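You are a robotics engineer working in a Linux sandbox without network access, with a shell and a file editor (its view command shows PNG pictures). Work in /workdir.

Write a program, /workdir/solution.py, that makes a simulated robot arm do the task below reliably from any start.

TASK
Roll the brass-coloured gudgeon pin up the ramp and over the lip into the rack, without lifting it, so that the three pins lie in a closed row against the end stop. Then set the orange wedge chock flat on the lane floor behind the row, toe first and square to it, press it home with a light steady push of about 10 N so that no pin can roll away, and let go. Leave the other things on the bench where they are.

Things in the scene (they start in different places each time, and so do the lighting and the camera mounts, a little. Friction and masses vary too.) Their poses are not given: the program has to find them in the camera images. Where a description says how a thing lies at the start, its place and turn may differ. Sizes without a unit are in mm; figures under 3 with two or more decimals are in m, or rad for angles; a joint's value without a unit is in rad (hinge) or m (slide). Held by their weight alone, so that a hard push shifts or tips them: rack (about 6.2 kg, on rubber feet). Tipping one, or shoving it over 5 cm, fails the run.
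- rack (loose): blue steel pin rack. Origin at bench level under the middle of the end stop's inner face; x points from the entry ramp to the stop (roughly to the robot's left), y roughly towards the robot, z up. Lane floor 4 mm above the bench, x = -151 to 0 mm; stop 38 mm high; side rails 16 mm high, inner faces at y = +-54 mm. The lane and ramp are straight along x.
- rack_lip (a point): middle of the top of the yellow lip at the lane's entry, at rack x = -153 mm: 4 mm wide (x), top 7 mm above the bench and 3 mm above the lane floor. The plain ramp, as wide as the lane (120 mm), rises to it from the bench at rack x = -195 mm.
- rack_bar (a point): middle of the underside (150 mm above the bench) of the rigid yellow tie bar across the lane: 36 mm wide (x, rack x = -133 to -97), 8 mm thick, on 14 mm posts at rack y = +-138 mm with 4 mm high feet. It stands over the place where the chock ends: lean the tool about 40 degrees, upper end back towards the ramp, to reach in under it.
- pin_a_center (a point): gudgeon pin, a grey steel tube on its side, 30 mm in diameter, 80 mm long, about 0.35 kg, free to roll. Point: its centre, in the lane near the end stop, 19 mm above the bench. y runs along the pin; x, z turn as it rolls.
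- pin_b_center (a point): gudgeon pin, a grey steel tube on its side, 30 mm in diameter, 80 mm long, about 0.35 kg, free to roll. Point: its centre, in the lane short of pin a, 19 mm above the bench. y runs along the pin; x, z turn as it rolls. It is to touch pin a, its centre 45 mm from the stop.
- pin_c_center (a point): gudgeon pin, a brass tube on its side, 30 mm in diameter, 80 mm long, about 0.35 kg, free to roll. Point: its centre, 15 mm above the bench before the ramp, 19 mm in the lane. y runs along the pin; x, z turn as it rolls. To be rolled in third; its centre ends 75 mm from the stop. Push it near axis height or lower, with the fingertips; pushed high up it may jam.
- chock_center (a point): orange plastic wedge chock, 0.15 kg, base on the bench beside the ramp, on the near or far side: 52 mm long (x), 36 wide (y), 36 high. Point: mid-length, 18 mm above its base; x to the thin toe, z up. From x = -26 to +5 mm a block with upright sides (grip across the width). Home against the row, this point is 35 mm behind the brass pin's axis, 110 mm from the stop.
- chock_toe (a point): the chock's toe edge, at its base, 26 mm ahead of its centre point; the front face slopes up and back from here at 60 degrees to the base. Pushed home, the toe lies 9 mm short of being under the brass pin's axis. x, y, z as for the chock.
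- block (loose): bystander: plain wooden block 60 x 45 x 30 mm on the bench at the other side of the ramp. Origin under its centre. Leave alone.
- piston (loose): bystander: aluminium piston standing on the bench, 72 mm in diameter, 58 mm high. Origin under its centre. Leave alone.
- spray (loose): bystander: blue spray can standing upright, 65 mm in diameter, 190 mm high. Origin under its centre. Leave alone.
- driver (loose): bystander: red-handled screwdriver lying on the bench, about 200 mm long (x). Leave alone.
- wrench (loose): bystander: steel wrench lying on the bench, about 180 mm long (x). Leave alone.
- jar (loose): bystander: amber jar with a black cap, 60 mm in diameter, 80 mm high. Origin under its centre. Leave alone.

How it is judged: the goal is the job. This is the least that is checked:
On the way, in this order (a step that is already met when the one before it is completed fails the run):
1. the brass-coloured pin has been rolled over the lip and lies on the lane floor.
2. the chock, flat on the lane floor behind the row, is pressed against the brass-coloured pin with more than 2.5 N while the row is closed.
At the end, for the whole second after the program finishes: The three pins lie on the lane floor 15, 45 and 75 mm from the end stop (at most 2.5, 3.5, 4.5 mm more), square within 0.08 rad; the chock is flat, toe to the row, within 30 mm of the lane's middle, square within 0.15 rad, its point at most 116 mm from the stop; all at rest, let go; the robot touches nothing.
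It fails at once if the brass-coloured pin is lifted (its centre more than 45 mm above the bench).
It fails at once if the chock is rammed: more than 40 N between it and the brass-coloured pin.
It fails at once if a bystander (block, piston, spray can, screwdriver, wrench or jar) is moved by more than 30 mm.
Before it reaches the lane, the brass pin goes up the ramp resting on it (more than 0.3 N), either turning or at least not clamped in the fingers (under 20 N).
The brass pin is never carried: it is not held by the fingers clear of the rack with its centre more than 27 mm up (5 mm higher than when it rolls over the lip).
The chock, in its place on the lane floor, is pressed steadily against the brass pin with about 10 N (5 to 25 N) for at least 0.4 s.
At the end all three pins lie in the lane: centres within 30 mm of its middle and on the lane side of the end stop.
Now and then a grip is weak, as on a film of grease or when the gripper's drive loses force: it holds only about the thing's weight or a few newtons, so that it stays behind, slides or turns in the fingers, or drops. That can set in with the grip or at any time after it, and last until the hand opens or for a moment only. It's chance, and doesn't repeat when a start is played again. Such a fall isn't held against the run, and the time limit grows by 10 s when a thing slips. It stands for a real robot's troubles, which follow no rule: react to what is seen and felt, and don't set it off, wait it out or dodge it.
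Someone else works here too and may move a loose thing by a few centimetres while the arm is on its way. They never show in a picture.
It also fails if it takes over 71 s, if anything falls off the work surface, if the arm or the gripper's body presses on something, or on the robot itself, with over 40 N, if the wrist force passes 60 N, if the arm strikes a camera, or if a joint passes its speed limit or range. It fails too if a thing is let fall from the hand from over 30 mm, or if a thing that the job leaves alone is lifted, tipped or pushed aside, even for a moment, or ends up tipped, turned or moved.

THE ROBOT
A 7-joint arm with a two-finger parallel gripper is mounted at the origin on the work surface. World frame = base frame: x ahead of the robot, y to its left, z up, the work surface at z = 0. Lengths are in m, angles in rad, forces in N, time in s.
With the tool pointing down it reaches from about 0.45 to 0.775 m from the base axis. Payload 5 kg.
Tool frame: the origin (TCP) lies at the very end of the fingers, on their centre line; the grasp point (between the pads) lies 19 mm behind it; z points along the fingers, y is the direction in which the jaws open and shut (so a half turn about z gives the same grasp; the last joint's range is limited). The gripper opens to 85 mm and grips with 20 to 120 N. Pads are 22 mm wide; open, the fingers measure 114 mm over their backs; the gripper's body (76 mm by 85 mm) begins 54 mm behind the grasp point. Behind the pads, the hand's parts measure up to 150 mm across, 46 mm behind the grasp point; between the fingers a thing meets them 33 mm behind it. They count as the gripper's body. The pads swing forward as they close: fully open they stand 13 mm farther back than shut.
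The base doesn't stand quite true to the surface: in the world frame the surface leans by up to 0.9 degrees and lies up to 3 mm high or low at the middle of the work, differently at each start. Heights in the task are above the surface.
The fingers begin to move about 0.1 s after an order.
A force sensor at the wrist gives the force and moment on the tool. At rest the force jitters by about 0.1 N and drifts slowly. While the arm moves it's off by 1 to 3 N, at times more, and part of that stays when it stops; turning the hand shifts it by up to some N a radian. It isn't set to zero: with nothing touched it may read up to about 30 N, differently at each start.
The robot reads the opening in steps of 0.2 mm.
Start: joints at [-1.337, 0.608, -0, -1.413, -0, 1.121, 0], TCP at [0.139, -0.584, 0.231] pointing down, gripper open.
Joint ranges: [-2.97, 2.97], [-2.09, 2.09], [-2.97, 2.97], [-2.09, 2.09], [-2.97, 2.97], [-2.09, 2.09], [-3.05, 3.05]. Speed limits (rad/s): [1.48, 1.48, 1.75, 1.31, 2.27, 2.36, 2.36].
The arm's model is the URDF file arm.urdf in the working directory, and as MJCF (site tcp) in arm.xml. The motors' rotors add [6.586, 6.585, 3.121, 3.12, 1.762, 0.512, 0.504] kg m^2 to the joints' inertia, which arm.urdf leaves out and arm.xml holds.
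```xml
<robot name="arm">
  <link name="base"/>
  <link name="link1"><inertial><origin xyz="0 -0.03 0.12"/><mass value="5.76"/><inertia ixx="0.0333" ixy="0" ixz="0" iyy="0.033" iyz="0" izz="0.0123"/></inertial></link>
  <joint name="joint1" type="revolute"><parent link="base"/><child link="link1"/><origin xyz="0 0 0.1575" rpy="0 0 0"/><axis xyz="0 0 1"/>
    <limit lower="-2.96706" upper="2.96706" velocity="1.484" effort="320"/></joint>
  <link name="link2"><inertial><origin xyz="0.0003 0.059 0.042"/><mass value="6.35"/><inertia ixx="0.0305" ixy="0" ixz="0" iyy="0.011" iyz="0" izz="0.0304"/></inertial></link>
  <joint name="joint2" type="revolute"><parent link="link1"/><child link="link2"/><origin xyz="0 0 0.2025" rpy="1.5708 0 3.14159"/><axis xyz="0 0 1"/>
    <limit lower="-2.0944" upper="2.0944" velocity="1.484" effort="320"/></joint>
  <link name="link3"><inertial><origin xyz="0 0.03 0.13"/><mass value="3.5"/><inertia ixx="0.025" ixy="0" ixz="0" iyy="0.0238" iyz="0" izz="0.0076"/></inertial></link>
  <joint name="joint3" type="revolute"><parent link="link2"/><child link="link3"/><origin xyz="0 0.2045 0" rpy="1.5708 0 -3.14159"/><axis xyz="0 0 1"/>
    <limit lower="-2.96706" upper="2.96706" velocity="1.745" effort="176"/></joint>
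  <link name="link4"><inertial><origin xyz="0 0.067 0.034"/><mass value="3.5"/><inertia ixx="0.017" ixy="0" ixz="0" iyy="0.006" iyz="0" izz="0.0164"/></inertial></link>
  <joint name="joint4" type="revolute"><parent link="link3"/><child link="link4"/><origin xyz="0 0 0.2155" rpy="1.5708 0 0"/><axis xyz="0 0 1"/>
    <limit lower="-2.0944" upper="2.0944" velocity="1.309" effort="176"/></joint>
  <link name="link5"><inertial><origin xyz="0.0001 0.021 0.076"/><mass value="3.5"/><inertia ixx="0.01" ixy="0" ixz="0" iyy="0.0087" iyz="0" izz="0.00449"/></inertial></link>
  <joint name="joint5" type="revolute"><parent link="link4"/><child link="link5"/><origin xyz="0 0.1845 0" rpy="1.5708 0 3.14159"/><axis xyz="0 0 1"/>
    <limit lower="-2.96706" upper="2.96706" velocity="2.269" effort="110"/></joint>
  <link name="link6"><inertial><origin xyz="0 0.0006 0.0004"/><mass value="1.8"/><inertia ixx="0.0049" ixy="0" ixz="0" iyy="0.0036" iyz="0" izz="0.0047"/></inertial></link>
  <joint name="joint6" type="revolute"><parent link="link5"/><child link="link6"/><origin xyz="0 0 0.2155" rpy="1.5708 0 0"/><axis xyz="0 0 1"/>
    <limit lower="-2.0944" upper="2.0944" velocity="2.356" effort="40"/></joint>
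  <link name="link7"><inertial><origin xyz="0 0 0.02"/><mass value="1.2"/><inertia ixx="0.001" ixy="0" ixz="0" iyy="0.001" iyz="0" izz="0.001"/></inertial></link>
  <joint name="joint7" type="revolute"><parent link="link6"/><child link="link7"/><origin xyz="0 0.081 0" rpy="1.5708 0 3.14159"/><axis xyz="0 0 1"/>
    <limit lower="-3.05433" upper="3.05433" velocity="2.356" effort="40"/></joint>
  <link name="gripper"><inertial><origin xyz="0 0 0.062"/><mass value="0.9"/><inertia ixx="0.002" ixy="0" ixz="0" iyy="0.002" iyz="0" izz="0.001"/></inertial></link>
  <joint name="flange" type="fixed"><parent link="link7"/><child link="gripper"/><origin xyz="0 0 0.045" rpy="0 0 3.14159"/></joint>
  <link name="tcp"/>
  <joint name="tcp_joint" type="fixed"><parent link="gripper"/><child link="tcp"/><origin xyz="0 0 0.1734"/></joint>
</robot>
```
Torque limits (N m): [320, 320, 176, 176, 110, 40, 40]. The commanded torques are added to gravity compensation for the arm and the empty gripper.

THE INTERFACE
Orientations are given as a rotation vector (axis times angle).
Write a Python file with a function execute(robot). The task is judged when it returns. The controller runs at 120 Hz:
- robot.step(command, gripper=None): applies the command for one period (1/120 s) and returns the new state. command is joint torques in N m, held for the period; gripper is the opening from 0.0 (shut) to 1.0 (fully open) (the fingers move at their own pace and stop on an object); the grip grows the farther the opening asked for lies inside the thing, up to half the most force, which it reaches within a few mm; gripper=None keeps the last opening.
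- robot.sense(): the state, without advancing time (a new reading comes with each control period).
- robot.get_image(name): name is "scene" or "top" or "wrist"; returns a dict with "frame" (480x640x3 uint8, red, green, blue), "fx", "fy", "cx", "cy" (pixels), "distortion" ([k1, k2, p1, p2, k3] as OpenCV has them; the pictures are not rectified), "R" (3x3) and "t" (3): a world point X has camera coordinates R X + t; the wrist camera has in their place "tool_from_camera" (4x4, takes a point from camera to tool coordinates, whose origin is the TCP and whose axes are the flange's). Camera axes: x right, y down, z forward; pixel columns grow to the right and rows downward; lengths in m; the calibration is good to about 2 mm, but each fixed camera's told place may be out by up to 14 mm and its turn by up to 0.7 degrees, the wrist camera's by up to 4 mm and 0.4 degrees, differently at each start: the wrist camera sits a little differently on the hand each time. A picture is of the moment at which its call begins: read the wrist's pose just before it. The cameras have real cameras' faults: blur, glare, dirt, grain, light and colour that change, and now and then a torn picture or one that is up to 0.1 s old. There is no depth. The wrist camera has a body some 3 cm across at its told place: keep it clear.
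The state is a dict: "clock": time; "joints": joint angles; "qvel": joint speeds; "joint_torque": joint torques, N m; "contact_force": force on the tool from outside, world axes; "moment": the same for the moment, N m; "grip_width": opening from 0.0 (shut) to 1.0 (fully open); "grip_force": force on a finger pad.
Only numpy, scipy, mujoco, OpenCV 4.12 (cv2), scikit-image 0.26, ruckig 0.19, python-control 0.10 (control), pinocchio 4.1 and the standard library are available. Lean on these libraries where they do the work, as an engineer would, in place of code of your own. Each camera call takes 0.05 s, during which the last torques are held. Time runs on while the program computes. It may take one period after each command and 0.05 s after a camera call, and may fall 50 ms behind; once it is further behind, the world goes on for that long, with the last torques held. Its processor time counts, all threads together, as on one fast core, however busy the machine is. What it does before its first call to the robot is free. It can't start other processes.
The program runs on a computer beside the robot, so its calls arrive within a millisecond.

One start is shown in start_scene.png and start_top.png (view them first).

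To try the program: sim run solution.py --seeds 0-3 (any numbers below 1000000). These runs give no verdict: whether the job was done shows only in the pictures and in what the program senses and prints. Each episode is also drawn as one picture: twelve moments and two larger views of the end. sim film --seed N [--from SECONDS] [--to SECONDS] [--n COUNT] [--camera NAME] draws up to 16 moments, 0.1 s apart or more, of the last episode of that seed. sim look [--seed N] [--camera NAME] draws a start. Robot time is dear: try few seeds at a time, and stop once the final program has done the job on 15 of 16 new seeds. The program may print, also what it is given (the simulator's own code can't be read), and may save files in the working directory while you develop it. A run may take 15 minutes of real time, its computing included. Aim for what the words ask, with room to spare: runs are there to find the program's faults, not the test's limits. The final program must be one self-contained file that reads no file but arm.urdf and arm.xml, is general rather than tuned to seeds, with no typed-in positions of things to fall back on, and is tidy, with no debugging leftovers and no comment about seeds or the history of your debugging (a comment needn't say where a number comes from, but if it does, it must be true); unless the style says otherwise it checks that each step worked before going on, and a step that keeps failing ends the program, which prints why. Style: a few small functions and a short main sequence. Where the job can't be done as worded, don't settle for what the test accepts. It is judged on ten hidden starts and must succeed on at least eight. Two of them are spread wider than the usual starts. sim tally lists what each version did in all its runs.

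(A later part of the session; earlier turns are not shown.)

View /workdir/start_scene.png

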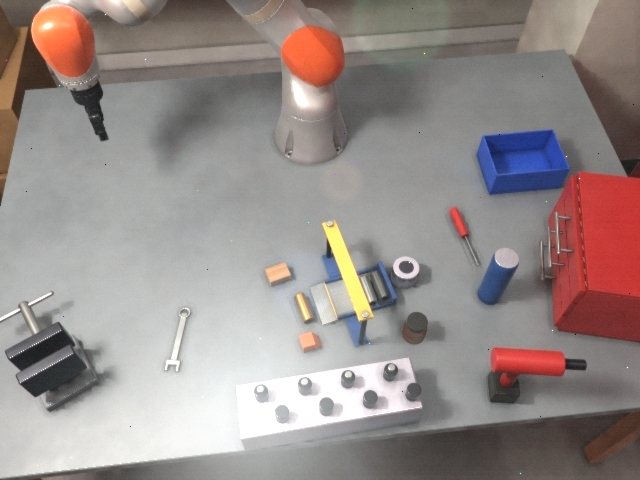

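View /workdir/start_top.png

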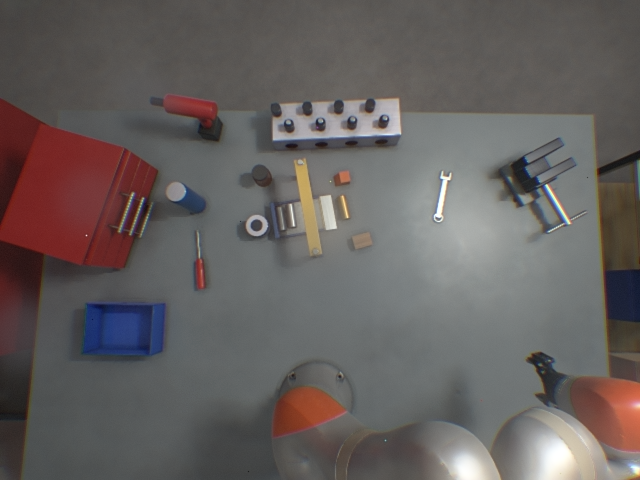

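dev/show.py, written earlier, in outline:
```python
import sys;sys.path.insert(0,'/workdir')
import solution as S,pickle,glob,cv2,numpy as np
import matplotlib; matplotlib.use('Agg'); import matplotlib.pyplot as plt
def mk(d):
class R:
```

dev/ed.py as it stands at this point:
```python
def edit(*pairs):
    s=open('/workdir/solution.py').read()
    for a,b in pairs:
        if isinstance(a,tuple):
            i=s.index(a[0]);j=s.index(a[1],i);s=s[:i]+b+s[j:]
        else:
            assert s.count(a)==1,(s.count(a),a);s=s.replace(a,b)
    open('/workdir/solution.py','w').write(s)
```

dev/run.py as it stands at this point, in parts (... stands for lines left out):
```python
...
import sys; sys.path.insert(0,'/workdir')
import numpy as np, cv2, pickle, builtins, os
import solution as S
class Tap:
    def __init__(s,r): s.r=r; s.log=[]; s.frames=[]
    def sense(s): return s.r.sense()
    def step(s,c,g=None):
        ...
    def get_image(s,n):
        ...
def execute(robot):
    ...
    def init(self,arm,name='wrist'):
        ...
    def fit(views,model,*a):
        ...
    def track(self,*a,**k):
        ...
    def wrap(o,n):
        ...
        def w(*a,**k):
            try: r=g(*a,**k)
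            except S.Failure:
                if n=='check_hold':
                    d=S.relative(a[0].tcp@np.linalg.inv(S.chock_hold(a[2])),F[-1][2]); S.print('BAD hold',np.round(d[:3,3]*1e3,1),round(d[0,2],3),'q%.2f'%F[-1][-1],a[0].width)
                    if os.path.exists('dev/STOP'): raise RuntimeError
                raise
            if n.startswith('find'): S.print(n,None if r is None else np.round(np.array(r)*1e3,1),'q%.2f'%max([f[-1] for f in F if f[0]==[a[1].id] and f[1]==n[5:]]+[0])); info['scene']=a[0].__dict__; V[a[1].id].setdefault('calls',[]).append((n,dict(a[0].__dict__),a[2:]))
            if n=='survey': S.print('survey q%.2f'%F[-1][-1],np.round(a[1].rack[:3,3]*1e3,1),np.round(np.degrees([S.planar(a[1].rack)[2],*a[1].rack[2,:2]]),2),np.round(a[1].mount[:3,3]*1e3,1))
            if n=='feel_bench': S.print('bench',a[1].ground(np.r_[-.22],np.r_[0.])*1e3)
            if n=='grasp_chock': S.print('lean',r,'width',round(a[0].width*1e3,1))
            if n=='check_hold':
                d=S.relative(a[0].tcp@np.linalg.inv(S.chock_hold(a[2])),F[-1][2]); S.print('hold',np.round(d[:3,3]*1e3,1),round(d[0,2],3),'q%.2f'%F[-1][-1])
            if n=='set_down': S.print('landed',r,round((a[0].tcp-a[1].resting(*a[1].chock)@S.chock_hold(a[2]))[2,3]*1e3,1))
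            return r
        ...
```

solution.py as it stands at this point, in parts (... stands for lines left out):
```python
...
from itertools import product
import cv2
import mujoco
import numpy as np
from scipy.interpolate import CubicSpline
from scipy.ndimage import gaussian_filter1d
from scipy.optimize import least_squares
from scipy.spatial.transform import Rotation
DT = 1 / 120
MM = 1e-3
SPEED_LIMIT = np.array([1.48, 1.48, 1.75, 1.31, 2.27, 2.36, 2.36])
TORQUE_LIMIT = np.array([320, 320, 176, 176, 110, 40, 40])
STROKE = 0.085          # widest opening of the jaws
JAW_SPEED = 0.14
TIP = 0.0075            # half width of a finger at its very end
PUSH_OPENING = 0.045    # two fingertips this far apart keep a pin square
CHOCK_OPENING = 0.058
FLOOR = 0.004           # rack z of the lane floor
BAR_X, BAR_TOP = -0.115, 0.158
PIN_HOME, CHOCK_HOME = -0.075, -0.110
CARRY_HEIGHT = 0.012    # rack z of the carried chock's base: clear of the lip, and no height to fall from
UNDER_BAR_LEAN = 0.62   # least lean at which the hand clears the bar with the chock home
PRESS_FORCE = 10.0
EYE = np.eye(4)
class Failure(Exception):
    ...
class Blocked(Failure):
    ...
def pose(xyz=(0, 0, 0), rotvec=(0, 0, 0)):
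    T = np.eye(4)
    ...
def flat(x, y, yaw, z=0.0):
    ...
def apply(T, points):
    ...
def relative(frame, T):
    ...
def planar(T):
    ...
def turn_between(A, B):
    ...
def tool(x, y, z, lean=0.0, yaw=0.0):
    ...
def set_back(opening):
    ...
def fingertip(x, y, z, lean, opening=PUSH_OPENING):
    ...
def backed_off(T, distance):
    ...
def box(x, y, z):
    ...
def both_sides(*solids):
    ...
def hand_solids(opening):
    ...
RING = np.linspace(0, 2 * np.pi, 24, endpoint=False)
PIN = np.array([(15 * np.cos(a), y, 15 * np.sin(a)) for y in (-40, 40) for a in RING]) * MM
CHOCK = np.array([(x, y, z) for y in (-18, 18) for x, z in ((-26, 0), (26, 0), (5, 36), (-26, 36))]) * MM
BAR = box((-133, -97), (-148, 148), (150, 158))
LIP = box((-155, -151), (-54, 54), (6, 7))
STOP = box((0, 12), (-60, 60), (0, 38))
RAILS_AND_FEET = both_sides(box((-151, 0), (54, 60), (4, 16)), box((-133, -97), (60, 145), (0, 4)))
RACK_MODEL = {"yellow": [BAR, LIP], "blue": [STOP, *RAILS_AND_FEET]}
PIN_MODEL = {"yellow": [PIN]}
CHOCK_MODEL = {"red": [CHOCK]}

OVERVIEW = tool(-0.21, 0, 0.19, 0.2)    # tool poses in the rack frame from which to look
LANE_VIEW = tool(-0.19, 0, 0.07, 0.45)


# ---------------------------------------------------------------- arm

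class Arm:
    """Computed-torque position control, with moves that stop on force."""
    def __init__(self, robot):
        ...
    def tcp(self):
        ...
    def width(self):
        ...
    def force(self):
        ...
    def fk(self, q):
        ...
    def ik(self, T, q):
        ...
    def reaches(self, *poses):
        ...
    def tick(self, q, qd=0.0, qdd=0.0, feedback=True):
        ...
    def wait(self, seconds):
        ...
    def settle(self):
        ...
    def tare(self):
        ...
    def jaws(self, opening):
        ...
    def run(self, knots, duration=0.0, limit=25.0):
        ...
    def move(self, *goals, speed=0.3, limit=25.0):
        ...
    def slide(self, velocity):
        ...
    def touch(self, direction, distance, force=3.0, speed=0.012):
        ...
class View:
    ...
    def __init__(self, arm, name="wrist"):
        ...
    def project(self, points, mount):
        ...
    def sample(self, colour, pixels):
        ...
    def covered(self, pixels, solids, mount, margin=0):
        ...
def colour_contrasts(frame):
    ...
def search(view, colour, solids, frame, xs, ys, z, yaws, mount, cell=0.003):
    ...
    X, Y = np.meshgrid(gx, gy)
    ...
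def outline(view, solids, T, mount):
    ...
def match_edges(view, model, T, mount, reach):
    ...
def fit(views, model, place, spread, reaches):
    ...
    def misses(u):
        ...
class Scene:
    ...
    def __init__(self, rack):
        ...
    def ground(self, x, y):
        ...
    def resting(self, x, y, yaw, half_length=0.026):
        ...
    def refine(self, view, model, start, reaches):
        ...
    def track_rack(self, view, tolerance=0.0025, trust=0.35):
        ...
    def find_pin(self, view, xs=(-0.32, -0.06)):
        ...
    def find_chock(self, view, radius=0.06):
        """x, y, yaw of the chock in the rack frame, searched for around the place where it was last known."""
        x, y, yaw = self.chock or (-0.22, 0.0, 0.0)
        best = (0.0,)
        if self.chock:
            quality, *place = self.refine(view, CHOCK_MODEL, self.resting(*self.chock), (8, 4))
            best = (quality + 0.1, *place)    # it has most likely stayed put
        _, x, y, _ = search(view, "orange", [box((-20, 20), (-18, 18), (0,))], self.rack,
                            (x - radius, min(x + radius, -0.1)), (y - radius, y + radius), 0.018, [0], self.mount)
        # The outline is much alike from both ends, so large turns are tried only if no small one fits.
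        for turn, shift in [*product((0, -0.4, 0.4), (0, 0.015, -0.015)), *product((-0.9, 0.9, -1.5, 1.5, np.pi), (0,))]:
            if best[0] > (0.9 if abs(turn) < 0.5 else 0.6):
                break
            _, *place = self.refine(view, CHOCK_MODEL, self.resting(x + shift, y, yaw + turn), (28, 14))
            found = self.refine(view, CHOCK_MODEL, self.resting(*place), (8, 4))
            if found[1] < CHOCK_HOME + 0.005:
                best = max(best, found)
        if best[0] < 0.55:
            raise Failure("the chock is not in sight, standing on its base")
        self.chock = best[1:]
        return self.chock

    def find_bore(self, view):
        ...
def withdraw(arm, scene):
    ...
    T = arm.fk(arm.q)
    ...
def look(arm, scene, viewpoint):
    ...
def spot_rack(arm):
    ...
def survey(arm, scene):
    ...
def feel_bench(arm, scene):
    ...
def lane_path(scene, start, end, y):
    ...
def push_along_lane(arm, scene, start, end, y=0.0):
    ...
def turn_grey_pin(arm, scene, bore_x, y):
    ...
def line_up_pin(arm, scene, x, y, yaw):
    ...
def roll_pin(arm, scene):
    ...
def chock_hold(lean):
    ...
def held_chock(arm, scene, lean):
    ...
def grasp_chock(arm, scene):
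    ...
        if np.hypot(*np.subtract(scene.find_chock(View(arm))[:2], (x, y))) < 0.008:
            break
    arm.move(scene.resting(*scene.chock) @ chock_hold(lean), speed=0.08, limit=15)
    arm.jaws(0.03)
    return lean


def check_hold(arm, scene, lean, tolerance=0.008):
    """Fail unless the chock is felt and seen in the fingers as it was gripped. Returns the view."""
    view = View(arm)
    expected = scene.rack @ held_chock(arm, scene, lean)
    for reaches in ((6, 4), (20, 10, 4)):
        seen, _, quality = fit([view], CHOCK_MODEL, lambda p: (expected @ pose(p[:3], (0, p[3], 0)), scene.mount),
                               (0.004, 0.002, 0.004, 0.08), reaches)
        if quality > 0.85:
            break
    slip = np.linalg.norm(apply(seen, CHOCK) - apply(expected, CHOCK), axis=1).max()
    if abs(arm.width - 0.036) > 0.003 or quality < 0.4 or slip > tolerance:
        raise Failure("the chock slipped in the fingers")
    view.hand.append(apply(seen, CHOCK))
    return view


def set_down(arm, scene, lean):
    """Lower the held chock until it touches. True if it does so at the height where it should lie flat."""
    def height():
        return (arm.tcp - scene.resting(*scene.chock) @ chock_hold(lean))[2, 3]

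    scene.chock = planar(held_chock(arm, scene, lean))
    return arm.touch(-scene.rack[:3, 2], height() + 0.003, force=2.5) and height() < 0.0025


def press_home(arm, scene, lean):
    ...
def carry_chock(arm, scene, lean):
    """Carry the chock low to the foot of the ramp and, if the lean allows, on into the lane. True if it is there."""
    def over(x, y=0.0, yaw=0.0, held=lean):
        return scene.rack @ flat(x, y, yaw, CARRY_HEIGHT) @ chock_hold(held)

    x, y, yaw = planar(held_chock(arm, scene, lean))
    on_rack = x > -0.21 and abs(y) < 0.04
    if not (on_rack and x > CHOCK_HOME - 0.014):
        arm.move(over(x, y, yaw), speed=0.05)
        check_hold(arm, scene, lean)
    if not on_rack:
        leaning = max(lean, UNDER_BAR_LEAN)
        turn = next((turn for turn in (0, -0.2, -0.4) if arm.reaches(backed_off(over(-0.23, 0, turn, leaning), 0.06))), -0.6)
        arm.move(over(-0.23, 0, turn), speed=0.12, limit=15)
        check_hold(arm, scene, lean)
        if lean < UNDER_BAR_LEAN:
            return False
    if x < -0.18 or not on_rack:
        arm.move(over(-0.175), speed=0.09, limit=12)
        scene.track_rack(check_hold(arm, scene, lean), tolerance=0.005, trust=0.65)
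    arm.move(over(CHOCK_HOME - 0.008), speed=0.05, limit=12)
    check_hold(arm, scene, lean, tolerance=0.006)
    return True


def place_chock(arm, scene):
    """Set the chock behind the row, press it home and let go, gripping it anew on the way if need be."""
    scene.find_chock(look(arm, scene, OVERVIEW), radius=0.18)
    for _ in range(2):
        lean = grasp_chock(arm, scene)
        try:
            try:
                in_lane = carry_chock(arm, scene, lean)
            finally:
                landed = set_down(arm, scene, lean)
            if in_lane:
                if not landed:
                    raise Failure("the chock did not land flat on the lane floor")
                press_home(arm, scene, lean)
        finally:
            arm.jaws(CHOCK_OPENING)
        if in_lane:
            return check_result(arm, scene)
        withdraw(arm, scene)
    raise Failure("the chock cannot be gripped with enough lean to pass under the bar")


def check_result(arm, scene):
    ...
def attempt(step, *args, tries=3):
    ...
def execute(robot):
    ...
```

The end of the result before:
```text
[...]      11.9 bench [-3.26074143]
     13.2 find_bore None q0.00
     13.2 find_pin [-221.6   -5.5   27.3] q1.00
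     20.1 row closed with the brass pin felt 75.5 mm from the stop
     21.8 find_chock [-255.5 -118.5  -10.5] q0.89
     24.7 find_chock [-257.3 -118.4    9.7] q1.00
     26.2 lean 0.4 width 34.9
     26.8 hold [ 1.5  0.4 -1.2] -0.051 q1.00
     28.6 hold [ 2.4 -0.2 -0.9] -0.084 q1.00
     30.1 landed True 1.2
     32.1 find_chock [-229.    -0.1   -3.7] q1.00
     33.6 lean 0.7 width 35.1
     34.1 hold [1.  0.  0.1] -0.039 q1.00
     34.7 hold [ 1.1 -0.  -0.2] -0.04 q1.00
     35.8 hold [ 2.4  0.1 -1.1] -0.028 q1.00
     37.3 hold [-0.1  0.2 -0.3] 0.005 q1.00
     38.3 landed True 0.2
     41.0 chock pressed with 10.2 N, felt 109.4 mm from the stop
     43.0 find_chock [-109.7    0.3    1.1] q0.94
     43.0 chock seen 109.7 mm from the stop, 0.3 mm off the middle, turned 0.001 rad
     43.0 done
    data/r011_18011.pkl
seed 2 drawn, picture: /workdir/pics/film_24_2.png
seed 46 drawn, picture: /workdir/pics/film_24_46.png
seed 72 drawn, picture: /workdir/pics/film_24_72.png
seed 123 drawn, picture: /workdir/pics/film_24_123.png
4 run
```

```bash
cd /workdir; cat > dev/fault.py <<'E'
import sys; sys.path.insert(0,'/workdir/dev')
import run, numpy as np
S=run.S
def execute(robot,mode):
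    st=dict(on=False,done=False,ctx=None)
    cc=S.carry_chock
    def carry(arm,scene,lean):
        st['ctx']=(arm,scene,lean)
        if mode=='rack' and not st['done'] and lean>.6: scene.rack=scene.rack@S.flat(.02,-.018,.06); st['done']=True
        return cc(arm,scene,lean)
    S.carry_chock=carry
    step=run.Tap.step
    def s(self,c,g=None):
        if st['ctx'] and not st['done']:
            arm,scene,lean=st['ctx'];x,y,z=(S.relative(scene.rack,arm.fk(arm.q)@np.linalg.inv(S.chock_hold(lean))))[:3,3]
            if dict(side=abs(y)<.07,ramp=abs(y)<.01 and x>-.2,lip=abs(y)<.01 and x>-.15,press=abs(y)<.01 and x>-.113).get(mode):
                st['on']=st['done']=True;S.print('FAULT',mode)
        if st['on']:
            if g>.5: st['on']=False
            else: g=.0366/.085
        return step(self,c,g)
    run.Tap.step=s
    run.execute(robot)
E
i=20; for m in side ramp lip press rack; do printf "import sys; sys.path.insert(0,'/workdir/dev')\nimport fault\ndef execute(robot): fault.execute(robot,'$m')\n" > dev/f_$m.py; sim run dev/f_$m.py --seeds $i | grep -v "find_bore\|bench\|survey"; i=$((i+1)); done
```

```text
seed 20: ran (47.03 s, 0.41 s of it while the program computed)
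  peaks (forces smoothed over 0.04 s; joint_speed as a share of its limit): {'wrist_N': 11.49, 'joint_speed': 0.79}
  printed:
      2.4 rack [ 12.2  -3.4 -10.8] q0.61
     10.3 find_pin [-228.5   -8.    71.6] q0.91
     13.7 find_pin [-230.5   -8.4   67.9] q0.96
     20.9 row closed with the brass pin felt 75.7 mm from the stop
     22.5 find_chock [-241.6 -109.7 -245.4] q1.00
     25.0 find_chock [-240.3 -109.7 -245.6] q1.00
     26.5 lean 0.7 width 35.1
     27.1 hold [-1.5  0.   0.5] -0.013 q1.00
     27.7 FAULT side
     28.4 BAD hold [-5.1 -0.6 -0. ] 0.005 q0.32 0.03663559718969555
     30.2 landed False -3.0
     30.6 place_chock: the chock slipped in the fingers
     32.8 find_chock [-234.5   -0.4   11.3] q1.00
     34.7 find_chock [-234.2   -0.2    2.5] q1.00
     36.2 lean 0.7 width 34.9
     36.7 hold [ 1.   0.  -0.5] -0.018 q1.00
     37.4 hold [ 0.6  0.1 -0.3] -0.028 q1.00
     38.4 hold [ 1.9  0.1 -1. ] -0.028 q1.00
     39.9 hold [ 0.   0.3 -0.7] -0.001 q1.00
     40.8 landed True 0.8
     43.1 chock pressed with 10.0 N, felt 109.5 mm from the stop
     45.1 find_chock [-109.7    0.1   -5.2] q1.00
     45.1 chock seen 109.7 mm from the stop, 0.1 mm off the middle, turned -0.005 rad
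     45.1 done
    data/r012_28975.pkl
seed 20 drawn, picture: /workdir/pics/film_25_20.png
1 run
seed 21: ran (45.61 s, 0.33 s of it while the program computed)
  peaks (forces smoothed over 0.04 s; joint_speed as a share of its limit): {'wrist_N': 11.6, 'joint_speed': 0.79}
  printed:
      2.5 rack [-11.8  12.5 -31.3] q0.61
     10.5 find_pin [-216.9   -5.6   46. ] q1.00
     13.8 find_pin [-218.1   -5.7   50.3] q0.78
     20.6 row closed with the brass pin felt 75.3 mm from the stop
     22.3 find_chock [-243.7 -108.3 -112.3] q0.91
     24.7 find_chock [-244.1 -108.5  -83.2] q0.98
     26.2 lean 0.7 width 34.9
     26.8 hold [ 3.6 -0.  -1.4] -0.05 q1.00
     28.1 hold [ 2.2  0.3 -4.8] -0.01 q1.00
     28.7 FAULT ramp
     29.1 BAD hold [-7.7  0.3  5.1] -0.01 q0.65 0.03663559718969555
     30.4 landed False -3.2
     30.8 place_chock: the chock slipped in the fingers
     32.5 find_chock [-178.9   -0.1  -11.8] q1.00
     34.3 find_chock [-179.     0.1    3.1] q0.88
     35.8 lean 0.7 width 35.1
     36.5 hold [ 0.6  0.1 -0.6] -0.004 q1.00
     38.1 hold [ 0.2  0.3 -0.4] 0.014 q1.00
     39.1 landed True 0.1
     41.6 chock pressed with 10.5 N, felt 107.2 mm from the stop
     43.8 find_chock [-109.7    0.4   -7.5] q0.98
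     43.8 chock seen 109.7 mm from the stop, 0.4 mm off the middle, turned -0.007 rad
     43.8 done
    data/r013_32756.pkl
seed 21 drawn, picture: /workdir/pics/film_26_21.png
1 run
seed 22: ran (55.2 s, 0.48 s of it while the program computed)
  peaks (forces smoothed over 0.04 s; joint_speed as a share of its limit): {'wrist_N': 11.91, 'joint_speed': 0.79}
  printed:
      2.7 rack [ 3.9 -6.2 -8.3] q0.81
     10.8 find_pin [-228.1   -3.8   72.6] q0.90
     14.2 find_pin [-227.3   -3.4   74.9] q1.00
     21.4 row closed with the brass pin felt 75.3 mm from the stop
     23.0 find_chock [-246.1 -117.9  234.2] q1.00
     27.2 find_chock [-246.9 -118.4  246.1] q1.00
     28.7 lean 0.4 width 34.9
     29.2 hold [ 0.5  0.2 -0.7] -0.038 q1.00
     31.8 hold [ 0.8  0.  -0.5] -0.043 q1.00
     33.2 landed True 1.0
     35.1 find_chock [-229.4    0.     3.4] q1.00
     36.6 lean 0.7 width 34.9
     37.2 hold [ 0.5 -0.2 -0.2] -0.014 q1.00
     37.8 hold [0.2 0.1 0. ] -0.022 q1.00
     38.8 hold [ 1.   0.  -0.8] -0.012 q1.00
     39.6 FAULT lip
     40.4 BAD hold [-10.3  -0.3  -0.8] -0.21 q0.96 0.03663559718969555
     41.6 landed False -3.1
     42.0 place_chock: the chock slipped in the fingers
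     43.6 find_chock [-127.6   -0.5  -11. ] q1.00
     45.2 find_chock [-130.5   -0.4    1. ] q0.98
     46.7 lean 0.7 width 34.9
     47.2 hold [-0.3 -0.  -0.8] 0.029 q1.00
     47.9 hold [-1.   0.1 -0.5] 0.021 q1.00
     48.8 landed True 0.4
     51.1 chock pressed with 9.5 N, felt 108.6 mm from the stop
     53.2 find_chock [-109.6   -0.   -15.8] q1.00
     53.2 chock seen 109.6 mm from the stop, -0.0 mm off the middle, turned -0.016 rad
     53.2 done
    data/r014_3733.pkl
seed 22 drawn, picture: /workdir/pics/film_27_22.png
1 run
seed 23: ran (58.83 s, 0.47 s of it while the program computed)
  peaks (forces smoothed over 0.04 s; joint_speed as a share of its limit): {'wrist_N': 7.4, 'joint_speed': 0.79}
  printed:
      2.5 rack [ 13.4  -4.8 -11.2] q0.57
     10.3 find_pin [-232.    -1.4  -29.4] q0.88
     13.7 find_pin [-234.3   -0.8  -30.6] q0.91
     21.1 row closed with the brass pin felt 75.6 mm from the stop
     22.8 find_chock [-237.4  115.5  138.4] q1.00
     24.2 find_chock [-237.6  116.2  149.4] q0.81
     25.7 lean 0.7 width 34.9
     26.2 BAD hold [-0.3  0.1 -6.7] 0.201 q0.92 0.035570608899297425
     27.7 landed True -0.2
     28.1 place_chock: the chock slipped in the fingers
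     30.0 find_chock [-237.   116.   147.4] q1.00
     31.4 find_chock [-237.1  116.6  160.8] q0.81
     32.9 lean 0.7 width 34.9
     33.5 BAD hold [-0.1  0.2 -6.8] 0.198 q0.94 0.03493161592505855
     34.9 landed True 0.2
     35.4 place_chock: the chock slipped in the fingers
     37.2 find_chock [-237.2  116.3  154. ] q1.00
     38.7 find_chock [-237.3  116.9  160.7] q0.83
     40.2 lean 0.7 width 34.9
     40.7 BAD hold [-0.   0.3 -6.8] 0.201 q0.94 0.03493161592505855
     42.1 landed True 0.3
     42.6 place_chock: the chock slipped in the fingers
     44.5 find_chock [-237.2  116.6  157. ] q1.00
     45.9 find_chock [-237.5  117.2  168.5] q0.81
     47.4 lean 0.7 width 34.9
     47.9 BAD hold [-0.5  0.  -6.5] 0.201 q0.94 0.03493161592505855
     49.4 landed True 0.2
     49.8 place_chock: the chock slipped in the fingers
     51.7 find_chock [-237.4  117.   166.9] q1.00
     53.1 find_chock [-237.5  117.5  173.7] q0.81
     54.6 lean 0.7 width 34.9
     55.1 BAD hold [-0.1  0.3 -6.8] 0.198 q0.94 0.03493161592505855
     56.6 landed True 0.2
     57.0 place_chock: the chock slipped in the fingers
     57.0 gave up: place_chock failed 5 times
    data/r015_7838.pkl
seed 23 drawn, picture: /workdir/pics/film_28_23.png
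1 run
seed 24: ran (64.45 s, 0.4 s of it while the program computed)
  peaks (forces smoothed over 0.04 s; joint_speed as a share of its limit): {'wrist_N': 8.25, 'joint_speed': 0.79}
  printed:
      2.3 rack [-20.4 -10.3 -15.2] q0.76
     10.3 find_pin [-219.6   -8.    27.6] q0.48
     13.5 find_pin [-218.7   -9.    24.8] q0.95
     20.4 row closed with the brass pin felt 75.6 mm from the stop
     22.0 find_chock [-230.6 -113.8 -199.6] q1.00
     24.2 find_chock [-229.3 -112.9 -186.7] q0.89
     25.7 lean 0.7 width 35.1
     26.3 BAD hold [-1.4  0.1 -0. ] -0.031 q0.29 0.035570608899297425
     27.8 landed True 2.1
     28.2 place_chock: the chock slipped in the fingers
     30.9 rack [-19.   19.2 -59.9] q0.82
     30.9 find_chock [-231.9 -113.2 -186.8] q1.00
     33.0 find_chock [-230.2 -112.2 -172.2] q0.88
     34.5 lean 0.7 width 35.1
     35.1 hold [-0.3  0.1  0.2] -0.026 q0.65
     36.5 BAD hold [-0.8 -0.2  6.7] -0.279 q0.96 0.035144613583138175
     38.1 landed True -1.0
     38.6 place_chock: the chock slipped in the fingers
     40.8 find_chock [-232.4   -0.4   -1.3] q0.95
     42.6 find_chock [-232.5   -0.2  -19.6] q0.88
     44.1 lean 0.7 width 35.1
     44.6 BAD hold [0.8 0.1 7.2] -0.346 q0.94 0.035144613583138175
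     46.2 landed True 0.2
     46.6 place_chock: the chock slipped in the fingers
     48.8 find_chock [-232.4   -0.4   -2.5] q0.93
     50.6 find_chock [-232.5   -0.4  -17.2] q0.88
     52.1 lean 0.7 width 35.1
     52.6 BAD hold [0.4 0.2 6.6] -0.329 q0.91 0.035144613583138175
     54.2 landed True 0.2
     54.6 place_chock: the chock slipped in the fingers
     56.8 find_chock [-232.6   -0.6   -0.8] q0.93
     58.6 find_chock [-232.7   -0.7  -17. ] q0.88
     60.1 lean 0.7 width 35.1
     60.6 BAD hold [0.5 0.3 6.9] -0.331 q0.94 0.035144613583138175
     62.2 landed True 0.1
     62.6 place_chock: the chock slipped in the fingers
     62.6 gave up: place_chock failed 5 times
    data/r016_12048.pkl
seed 24 drawn, picture: /workdir/pics/film_29_24.png
1 run
```

```bash
cd /workdir; python - <<'E'
import sys;sys.path.insert(0,'dev')
from show import *
ims=[]
for r,idx in(('r015',[8,9]),('r016',[8,9,12,13,16]),('r013',[10])):
    V,F,_,_=pickle.load(open(glob.glob(f'data/{r}*')[0],'rb'))
    for i in idx:
        v=mk(V[i]);im=v.frame[...,::-1].copy();f=[f for f in F if f[0]==[i] and f[1]=='chock'][-1]
        cv2.polylines(im,[cv2.convexHull(np.rint(v.project(S.apply(f[2],S.CHOCK),f[3])).astype(np.int32))],True,(0,255,0),1)
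        g=lambda c,k:np.repeat(np.clip(128+k*v.colours[c],0,255).astype(np.uint8)[...,None],3,2)
        ims.append(np.hstack([x[160:480,180:500] for x in (im,g('red',500),g('orange',700))]))
cv2.imwrite('m2.png',np.vstack([np.hstack(ims[i:i+2]) for i in (0,2,4,6)]))
E
```

View /workdir/m2.png

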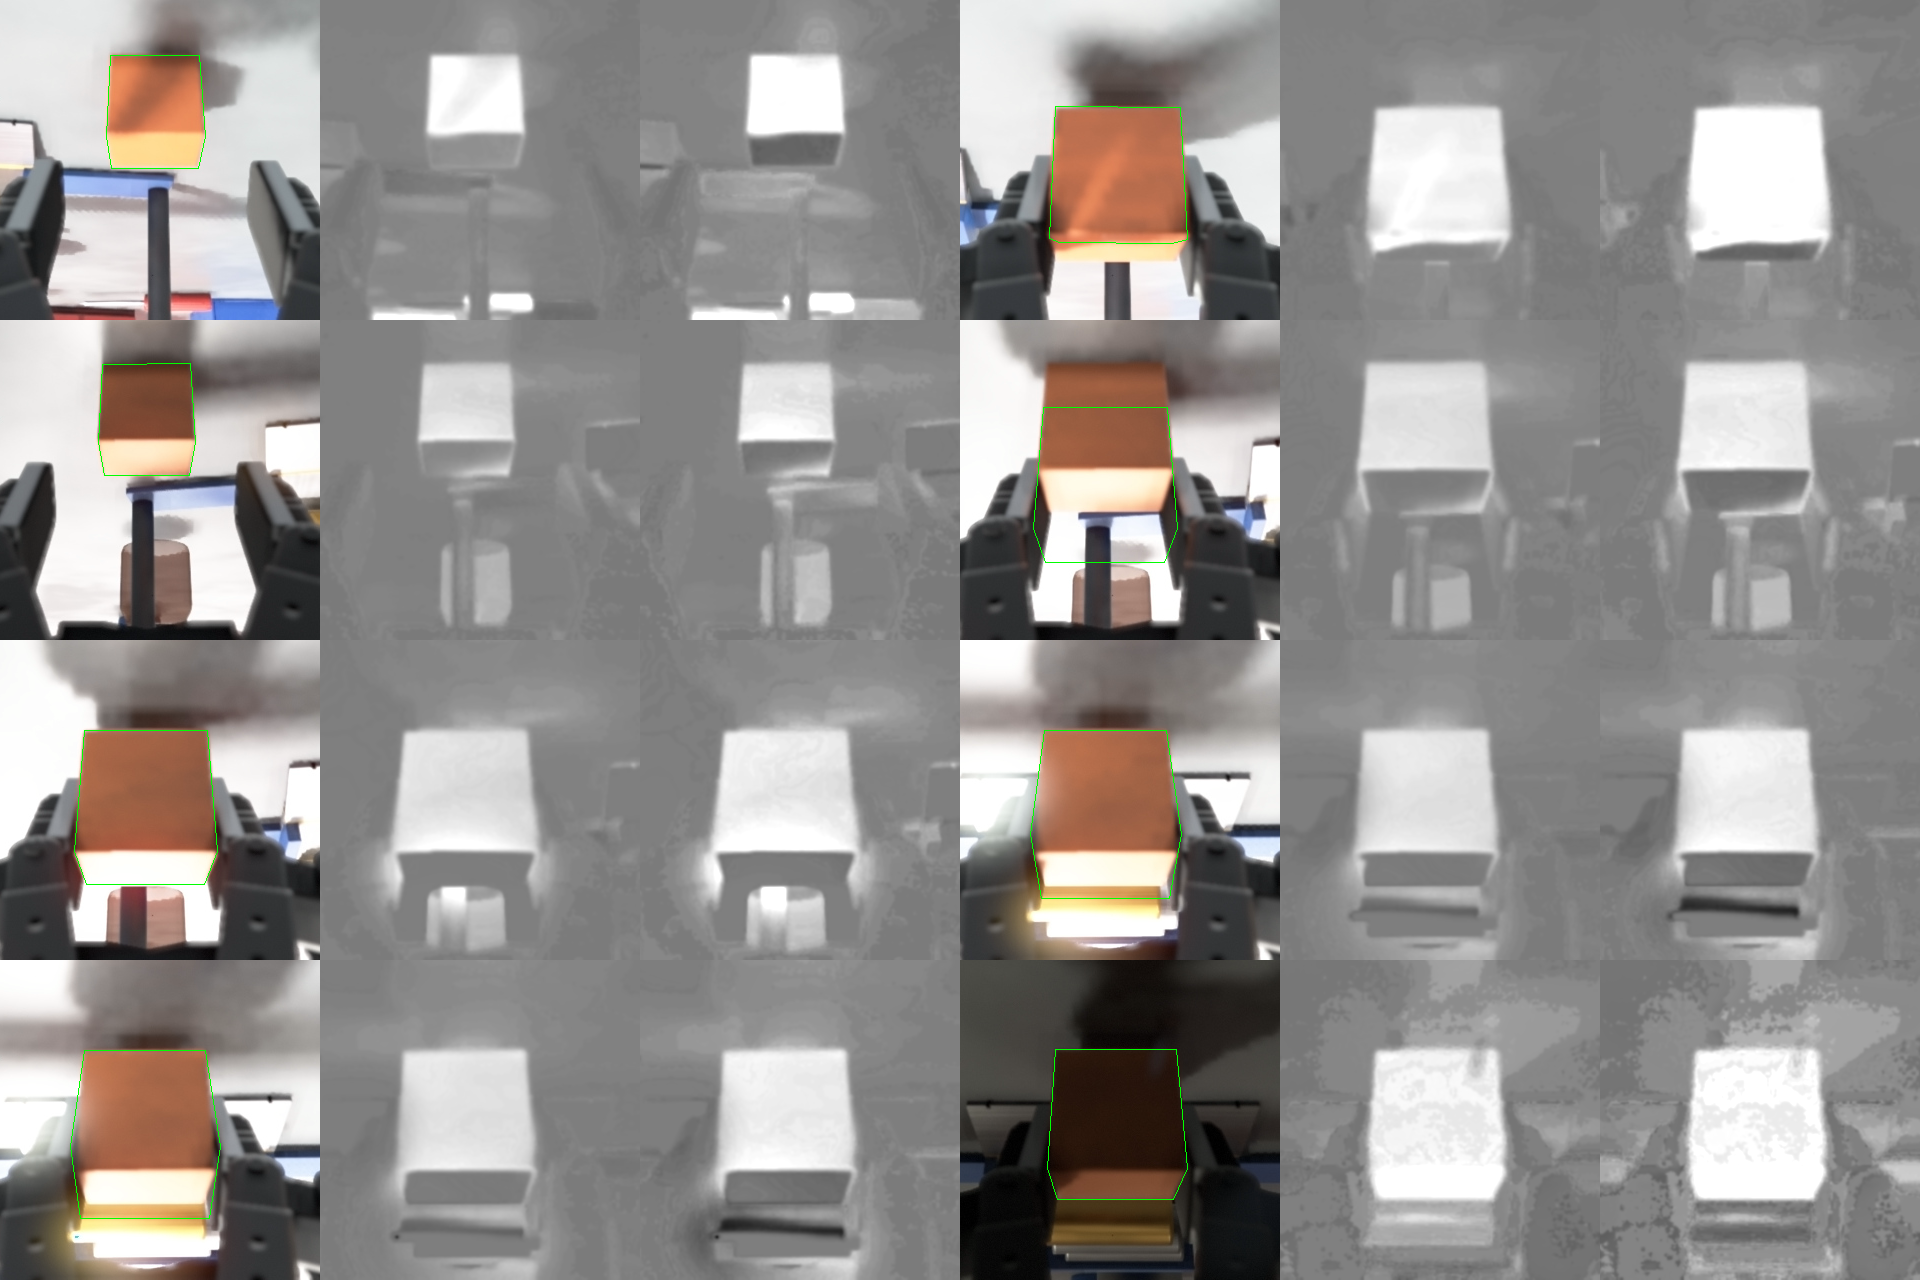

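```bash
cd /workdir; cat > dev/h2.py <<'E'
import sys;sys.path.insert(0,'dev')
from show import *
from solution import *
np.set_printoptions(precision=2,suppress=True,linewidth=200)
ims=[]
for f in sorted(glob.glob('data/r0*'))[2:]:
    V,F,L,info=pickle.load(open(f,'rb'));mount=info['scene']['mount'];a=Arm(R());o=[]
    for i,d in enumerate(V):
        fs=[x for x in F if x[0]==[i] and x[1]=='chock']
        if not fs:continue
        v=mk(d)
        if d.get('calls'):
            if any(x[0]==[i] and x[1]=='rack' for x in F) and f not in [k for k,_ in ims]:
                ims.append((f,np.hstack([v.frame[:200,:,::-1],np.repeat(np.clip(128+700*v.colours['orange'][:200],0,255).astype(np.uint8)[...,None],3,2)])))
            continue
        l=L[np.searchsorted(L[:,0],d['t'])];tcp=a.fk(l[1:8]);lean=min((.7,.62,.4),key=lambda x:abs(relative(tcp@np.linalg.inv(chock_hold(x)),fs[0][2])[0,2]+.02))
        if abs(np.arccos(-tcp[2,2])-.7)<.06:lean=.7
        T=tcp@np.linalg.inv(chock_hold(lean))
        zs=np.arange(-20,25,.5)*MM;P=np.array(list(product([-.026],np.linspace(-.012,.012,9),zs)))
        prof=v.sample('red',v.project(apply(T,P),mount).reshape(9,-1,2)).mean(0);g=gaussian_filter1d(prof,3,order=1)
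        o.append('%.1f(%.0f)'%(zs[g.argmax()]*1e3,g.max()*1e3))
    print(f[5:9],*o)
cv2.imwrite('m2.png',cv2.resize(np.vstack([np.hstack([ims[i][1],ims[i+1][1]]) for i in range(1,len(ims)-1,2)]),None,fx=.7,fy=.7,interpolation=cv2.INTER_AREA))
E
python dev/h2.py
```

View /workdir/m2.png

```text
r002 -0.5(29) -1.0(30) -1.0(24) -1.0(24) -1.0(24)
r003 -1.0(11) -1.0(11)
r004 -0.5(11) -1.0(10) -1.0(11)
r005 -1.0(26) -1.0(22) -1.0(17) -1.0(17) -1.0(17)
r006 -0.5(21) -0.5(22) -0.5(19)
r007 -0.5(10) -1.0(10) -0.5(11) -3.5(12) -1.0(12) -1.0(12) -1.5(13)
r008 -0.5(10) -1.0(10) -0.5(7) -0.5(12)
r009 -1.0(22) -0.5(20) -0.5(20) -1.0(23)
r010 -0.5(13) -0.5(12) -9.0(13) 0.0(9)
r011 -0.5(21) -0.5(23) -0.5(16) -0.5(15) -0.5(17) -0.5(12)
r012 -0.5(25) -18.0(20) -0.5(22) -0.5(22) -0.5(18) -0.5(18)
r013 -1.0(17) -3.5(18) -16.0(16) -0.5(14) 0.5(9)
r014 -1.0(21) -1.0(22) -0.5(17) -0.5(17) -9.0(16) -12.0(6) 0.0(12) -1.0(14)
r015 -1.0(20) -1.0(21) -1.0(20) -1.0(20) -1.0(20)
r016 -17.5(16) -0.5(14) -0.5(15) -0.5(16) -0.5(16) -0.5(16)
```

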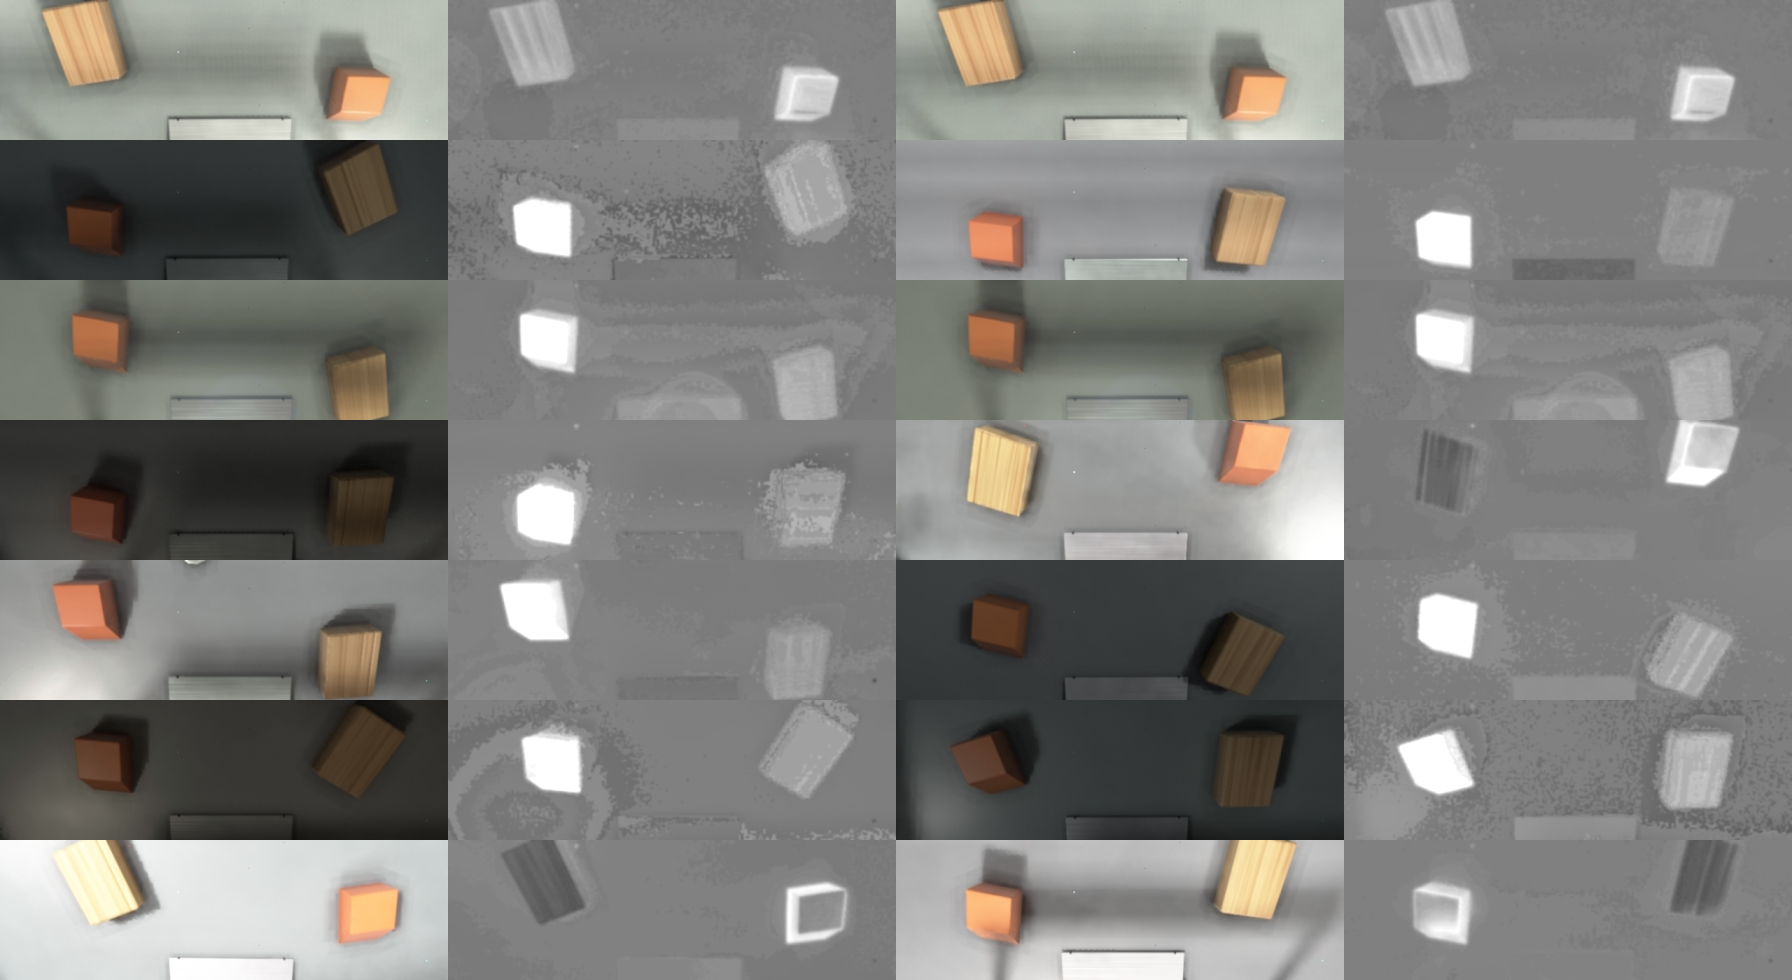

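```bash
cd /workdir; python - <<'E'
import sys;sys.path.insert(0,'dev')
from show import *
ims=[]
for r,idx in(('r010',[11]),('r014',[-4,-3]),('r008',[11])):
    V,F,_,_=pickle.load(open(glob.glob(f'data/{r}*')[0],'rb'))
    for i in idx:
        v=mk(V[i]);im=v.frame[...,::-1].copy()
        g=lambda c,k:np.repeat(np.clip(128+k*v.colours[c],0,255).astype(np.uint8)[...,None],3,2)
        ims.append(np.hstack([x[160:480,180:500] for x in (im,g('red',500),g('orange',700))]))
cv2.imwrite('m2.png',np.vstack([np.hstack(ims[i:i+2]) for i in (0,2)]))
E
```

View /workdir/m2.png

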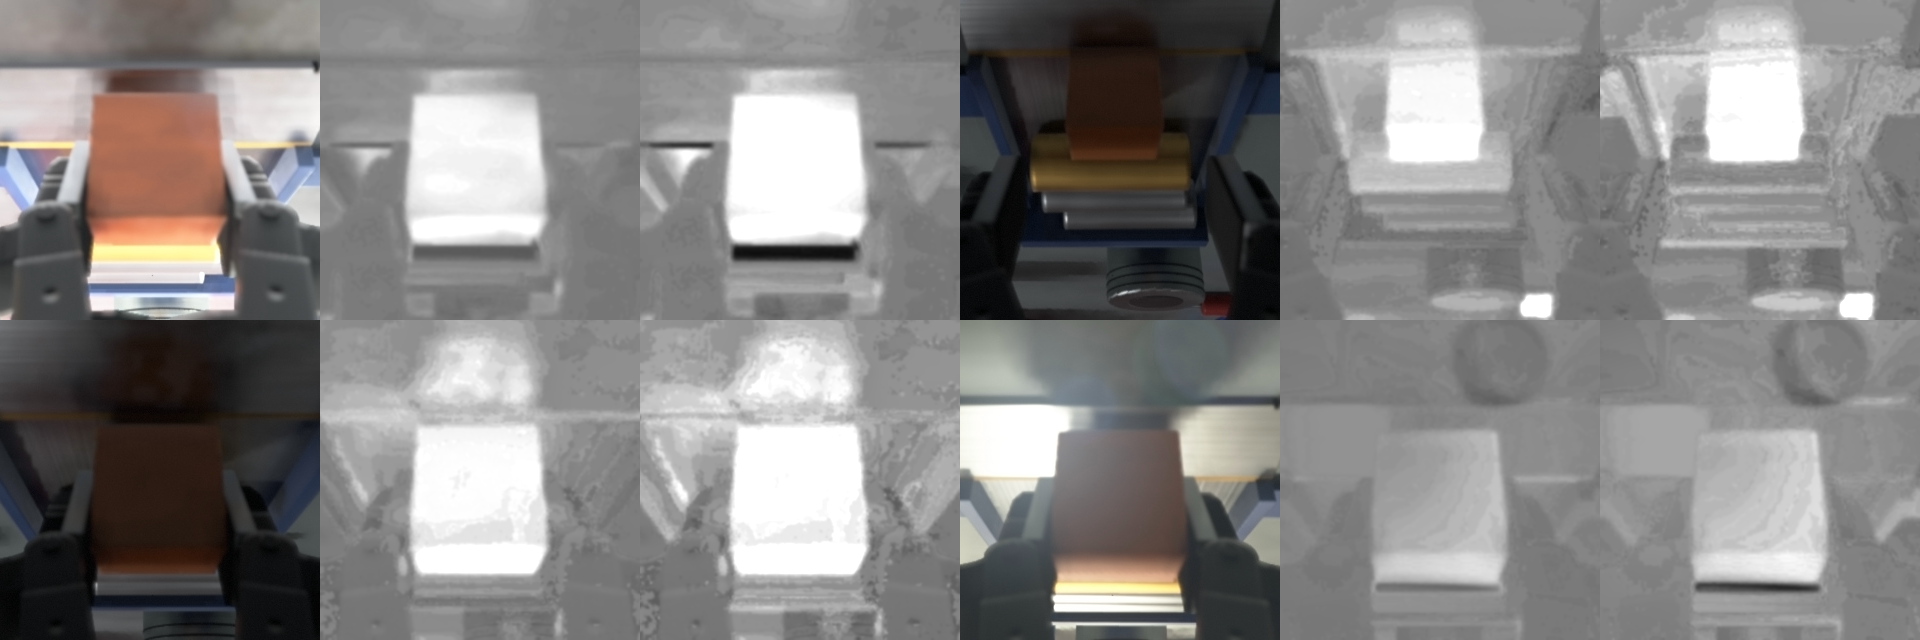

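```bash
cd /workdir; sed -i "s|o.append('%.1f(%.0f)'%(zs\[g.argmax()\]\*1e3,g.max()\*1e3))|o.append('%.2f'%(g[abs(zs+.0005)<.003].max()/g.max()))|" dev/h2.py; python dev/h2.py
python - <<'E'
import sys;sys.path.insert(0,'dev')
from ed import edit
edit(
(("def check_hold","def set_down"),'''def check_hold(arm, scene, lean):
    """Fail unless the jaws are at the chock's width and its heel is seen where it was gripped. Returns the view."""
    view = View(arm)
    chock = scene.rack @ held_chock(arm, scene, lean)
    heights = np.arange(-0.02, 0.025, 0.0005)
    back_face = np.array(list(product([-0.026], np.linspace(-0.012, 0.012, 9), heights)))
    profile = view.sample("red", view.project(apply(chock, back_face), scene.mount).reshape(9, -1, 2)).mean(0)
    rise = gaussian_filter1d(profile, 3, order=1)
    # The heel need not be the strongest edge: the steel below mirrors the chock.
    if abs(arm.width - 0.036) > 0.003 or rise[np.abs(heights) < 0.003].max() < 0.3 * rise.max():
        raise Failure("the chock slipped in the fingers")
    view.hand.append(apply(chock, CHOCK))
    return view


'''),
("check_hold(arm, scene, lean, tolerance=0.006)","check_hold(arm, scene, lean)"),
(("        x, y, yaw = self.chock or","        if best[0] < 0.55"),'''        x0, y0, yaw = self.chock or (-0.22, 0.0, 0.0)
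        best = (0.0,)
        if self.chock:
            quality, *place = self.refine(view, CHOCK_MODEL, self.resting(*self.chock), (8, 4))
            best = (quality + 0.1, *place)    # it has most likely stayed put
        spots = [search(view, colour, [box((-20, 20), (-18, 18), (0,))], self.rack, (x0 - radius, min(x0 + radius, -0.1)),
                        (y0 - radius, y0 + radius), 0.018, [0], self.mount)[1:3] for colour in ("orange", "red")]
        # The outline is much alike from both ends, so large turns are tried only if no small one fits.
        for turn, shift, (x, y) in [*product((0, -0.4, 0.4), (0, 0.015, -0.015), spots),
                                    *product((-0.9, 0.9, -1.5, 1.5, np.pi), (0,), spots[:1])]:
            if best[0] > (0.85 if abs(turn) < 0.5 else 0.6):
                break
            _, *place = self.refine(view, CHOCK_MODEL, self.resting(x + shift, y, yaw + turn), (28, 14))
            found = self.refine(view, CHOCK_MODEL, self.resting(*place), (8, 4))
            if found[1] < CHOCK_HOME + 0.005:
                best = max(best, found)
'''),
("LANE_VIEW = tool","CHOCK_VIEW = tool(-0.23, 0, 0.19, 0.1)\nLANE_VIEW = tool"),
("look(arm, scene, OVERVIEW), radius=0.18","look(arm, scene, CHOCK_VIEW), radius=0.18"),
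)
s=open('dev/run.py').read()
import re
s=re.sub(r"d=S.relative\(a\[0\].tcp@np.linalg.inv\(S.chock_hold\(a\[2\]\)\),F\[-1\]\[2\]\); S.print\('BAD hold'.*","S.print('BAD hold',a[0].width)",s)
s=re.sub(r"            if n=='check_hold':\n                d=S.relative.*\n","",s)
open('dev/run.py','w').write(s)
E
sim run dev/f_press.py --seeds 23 | grep -v "find_bore\|bench\|survey";sim run dev/f_rack.py --seeds 24 | grep -v "find_bore\|bench\|survey"
```

```text
r002 1.00 1.00 1.00 1.00 1.00
r003 1.00 1.00
r004 1.00 1.00 1.00
r005 1.00 1.00 1.00 1.00 1.00
r006 1.00 1.00 1.00
r007 1.00 1.00 1.00 0.98 1.00 1.00 1.00
r008 1.00 1.00 1.00 1.00
r009 1.00 1.00 1.00 1.00
r010 1.00 1.00 0.94 1.00
r011 1.00 1.00 1.00 1.00 1.00 1.00
r012 1.00 0.09 1.00 1.00 1.00 1.00
r013 1.00 0.93 0.15 1.00 1.00
r014 1.00 1.00 1.00 1.00 0.96 0.35 1.00 1.00
r015 1.00 1.00 1.00 1.00 1.00
r016 0.02 1.00 1.00 1.00 1.00 1.00
seed 23: ran (53.18 s, 0.93 s of it while the program computed)
  peaks (forces smoothed over 0.04 s; joint_speed as a share of its limit): {'wrist_N': 11.59, 'joint_speed': 0.79}
  printed:
      2.5 rack [ 13.4  -4.8 -11.2] q0.57
     10.2 find_pin [-232.    -1.4  -28.6] q0.89
     13.6 find_pin [-234.3   -0.8  -30.1] q0.79
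     21.0 row closed with the brass pin felt 75.6 mm from the stop
     22.8 find_chock [-237.6  115.7  139.3] q1.00
     24.2 find_chock [-237.6  116.2  149.9] q0.81
     25.7 lean 0.7 width 34.9
     26.3 BAD hold 0.0345056206088993
     26.7 landed False 12.4
     27.1 place_chock: the chock slipped in the fingers
     28.9 find_chock [-241.1  115.5  148.5] q1.00
     30.4 find_chock [-241.3  116.   161. ] q0.86
     31.9 lean 0.7 width 34.9
     37.2 landed True 1.2
     37.9 FAULT press
     39.8 place_chock: the chock slipped in the fingers while being pressed
     41.5 find_chock [-110.1    1.4   28.4] q0.69
     43.5 find_chock [-110.5    1.    25.5] q0.63
     45.3 lean 0.7 width 35.1
     46.7 landed True 0.1
     49.1 chock pressed with 10.2 N, felt 108.5 mm from the stop
     51.2 find_chock [-109.4    1.5   28.8] q0.86
     51.2 chock seen 109.4 mm from the stop, 1.5 mm off the middle, turned 0.029 rad
     51.2 done
    data/r017_16520.pkl
seed 23 drawn, picture: /workdir/pics/film_30_23.png
1 run
seed 24: ran (38.06 s, 0.6 s of it while the program computed)
  peaks (forces smoothed over 0.04 s; joint_speed as a share of its limit): {'wrist_N': 12.11, 'joint_speed': 0.79}
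  printed:
      2.3 rack [-20.4 -10.3 -15.2] q0.76
     10.3 find_pin [-219.7   -8.    28.7] q0.48
     13.6 find_pin [-218.7   -8.9   34.7] q0.85
     20.4 row closed with the brass pin felt 75.6 mm from the stop
     22.1 find_chock [-230.6 -113.9 -202.2] q1.00
     24.4 find_chock [-229.4 -112.9 -188. ] q0.89
     25.9 lean 0.7 width 35.1
     28.6 rack [-19.8  19.  -57.4] q0.73
     31.0 landed True -0.9
     34.0 chock pressed with 9.9 N, felt 106.3 mm from the stop
     36.0 find_chock [-107.9    1.9   50.4] q0.71
     36.0 chock seen 107.9 mm from the stop, 1.9 mm off the middle, turned 0.050 rad
     36.0 done
    data/r018_19707.pkl
seed 24 drawn, picture: /workdir/pics/film_31_24.png
1 run
```

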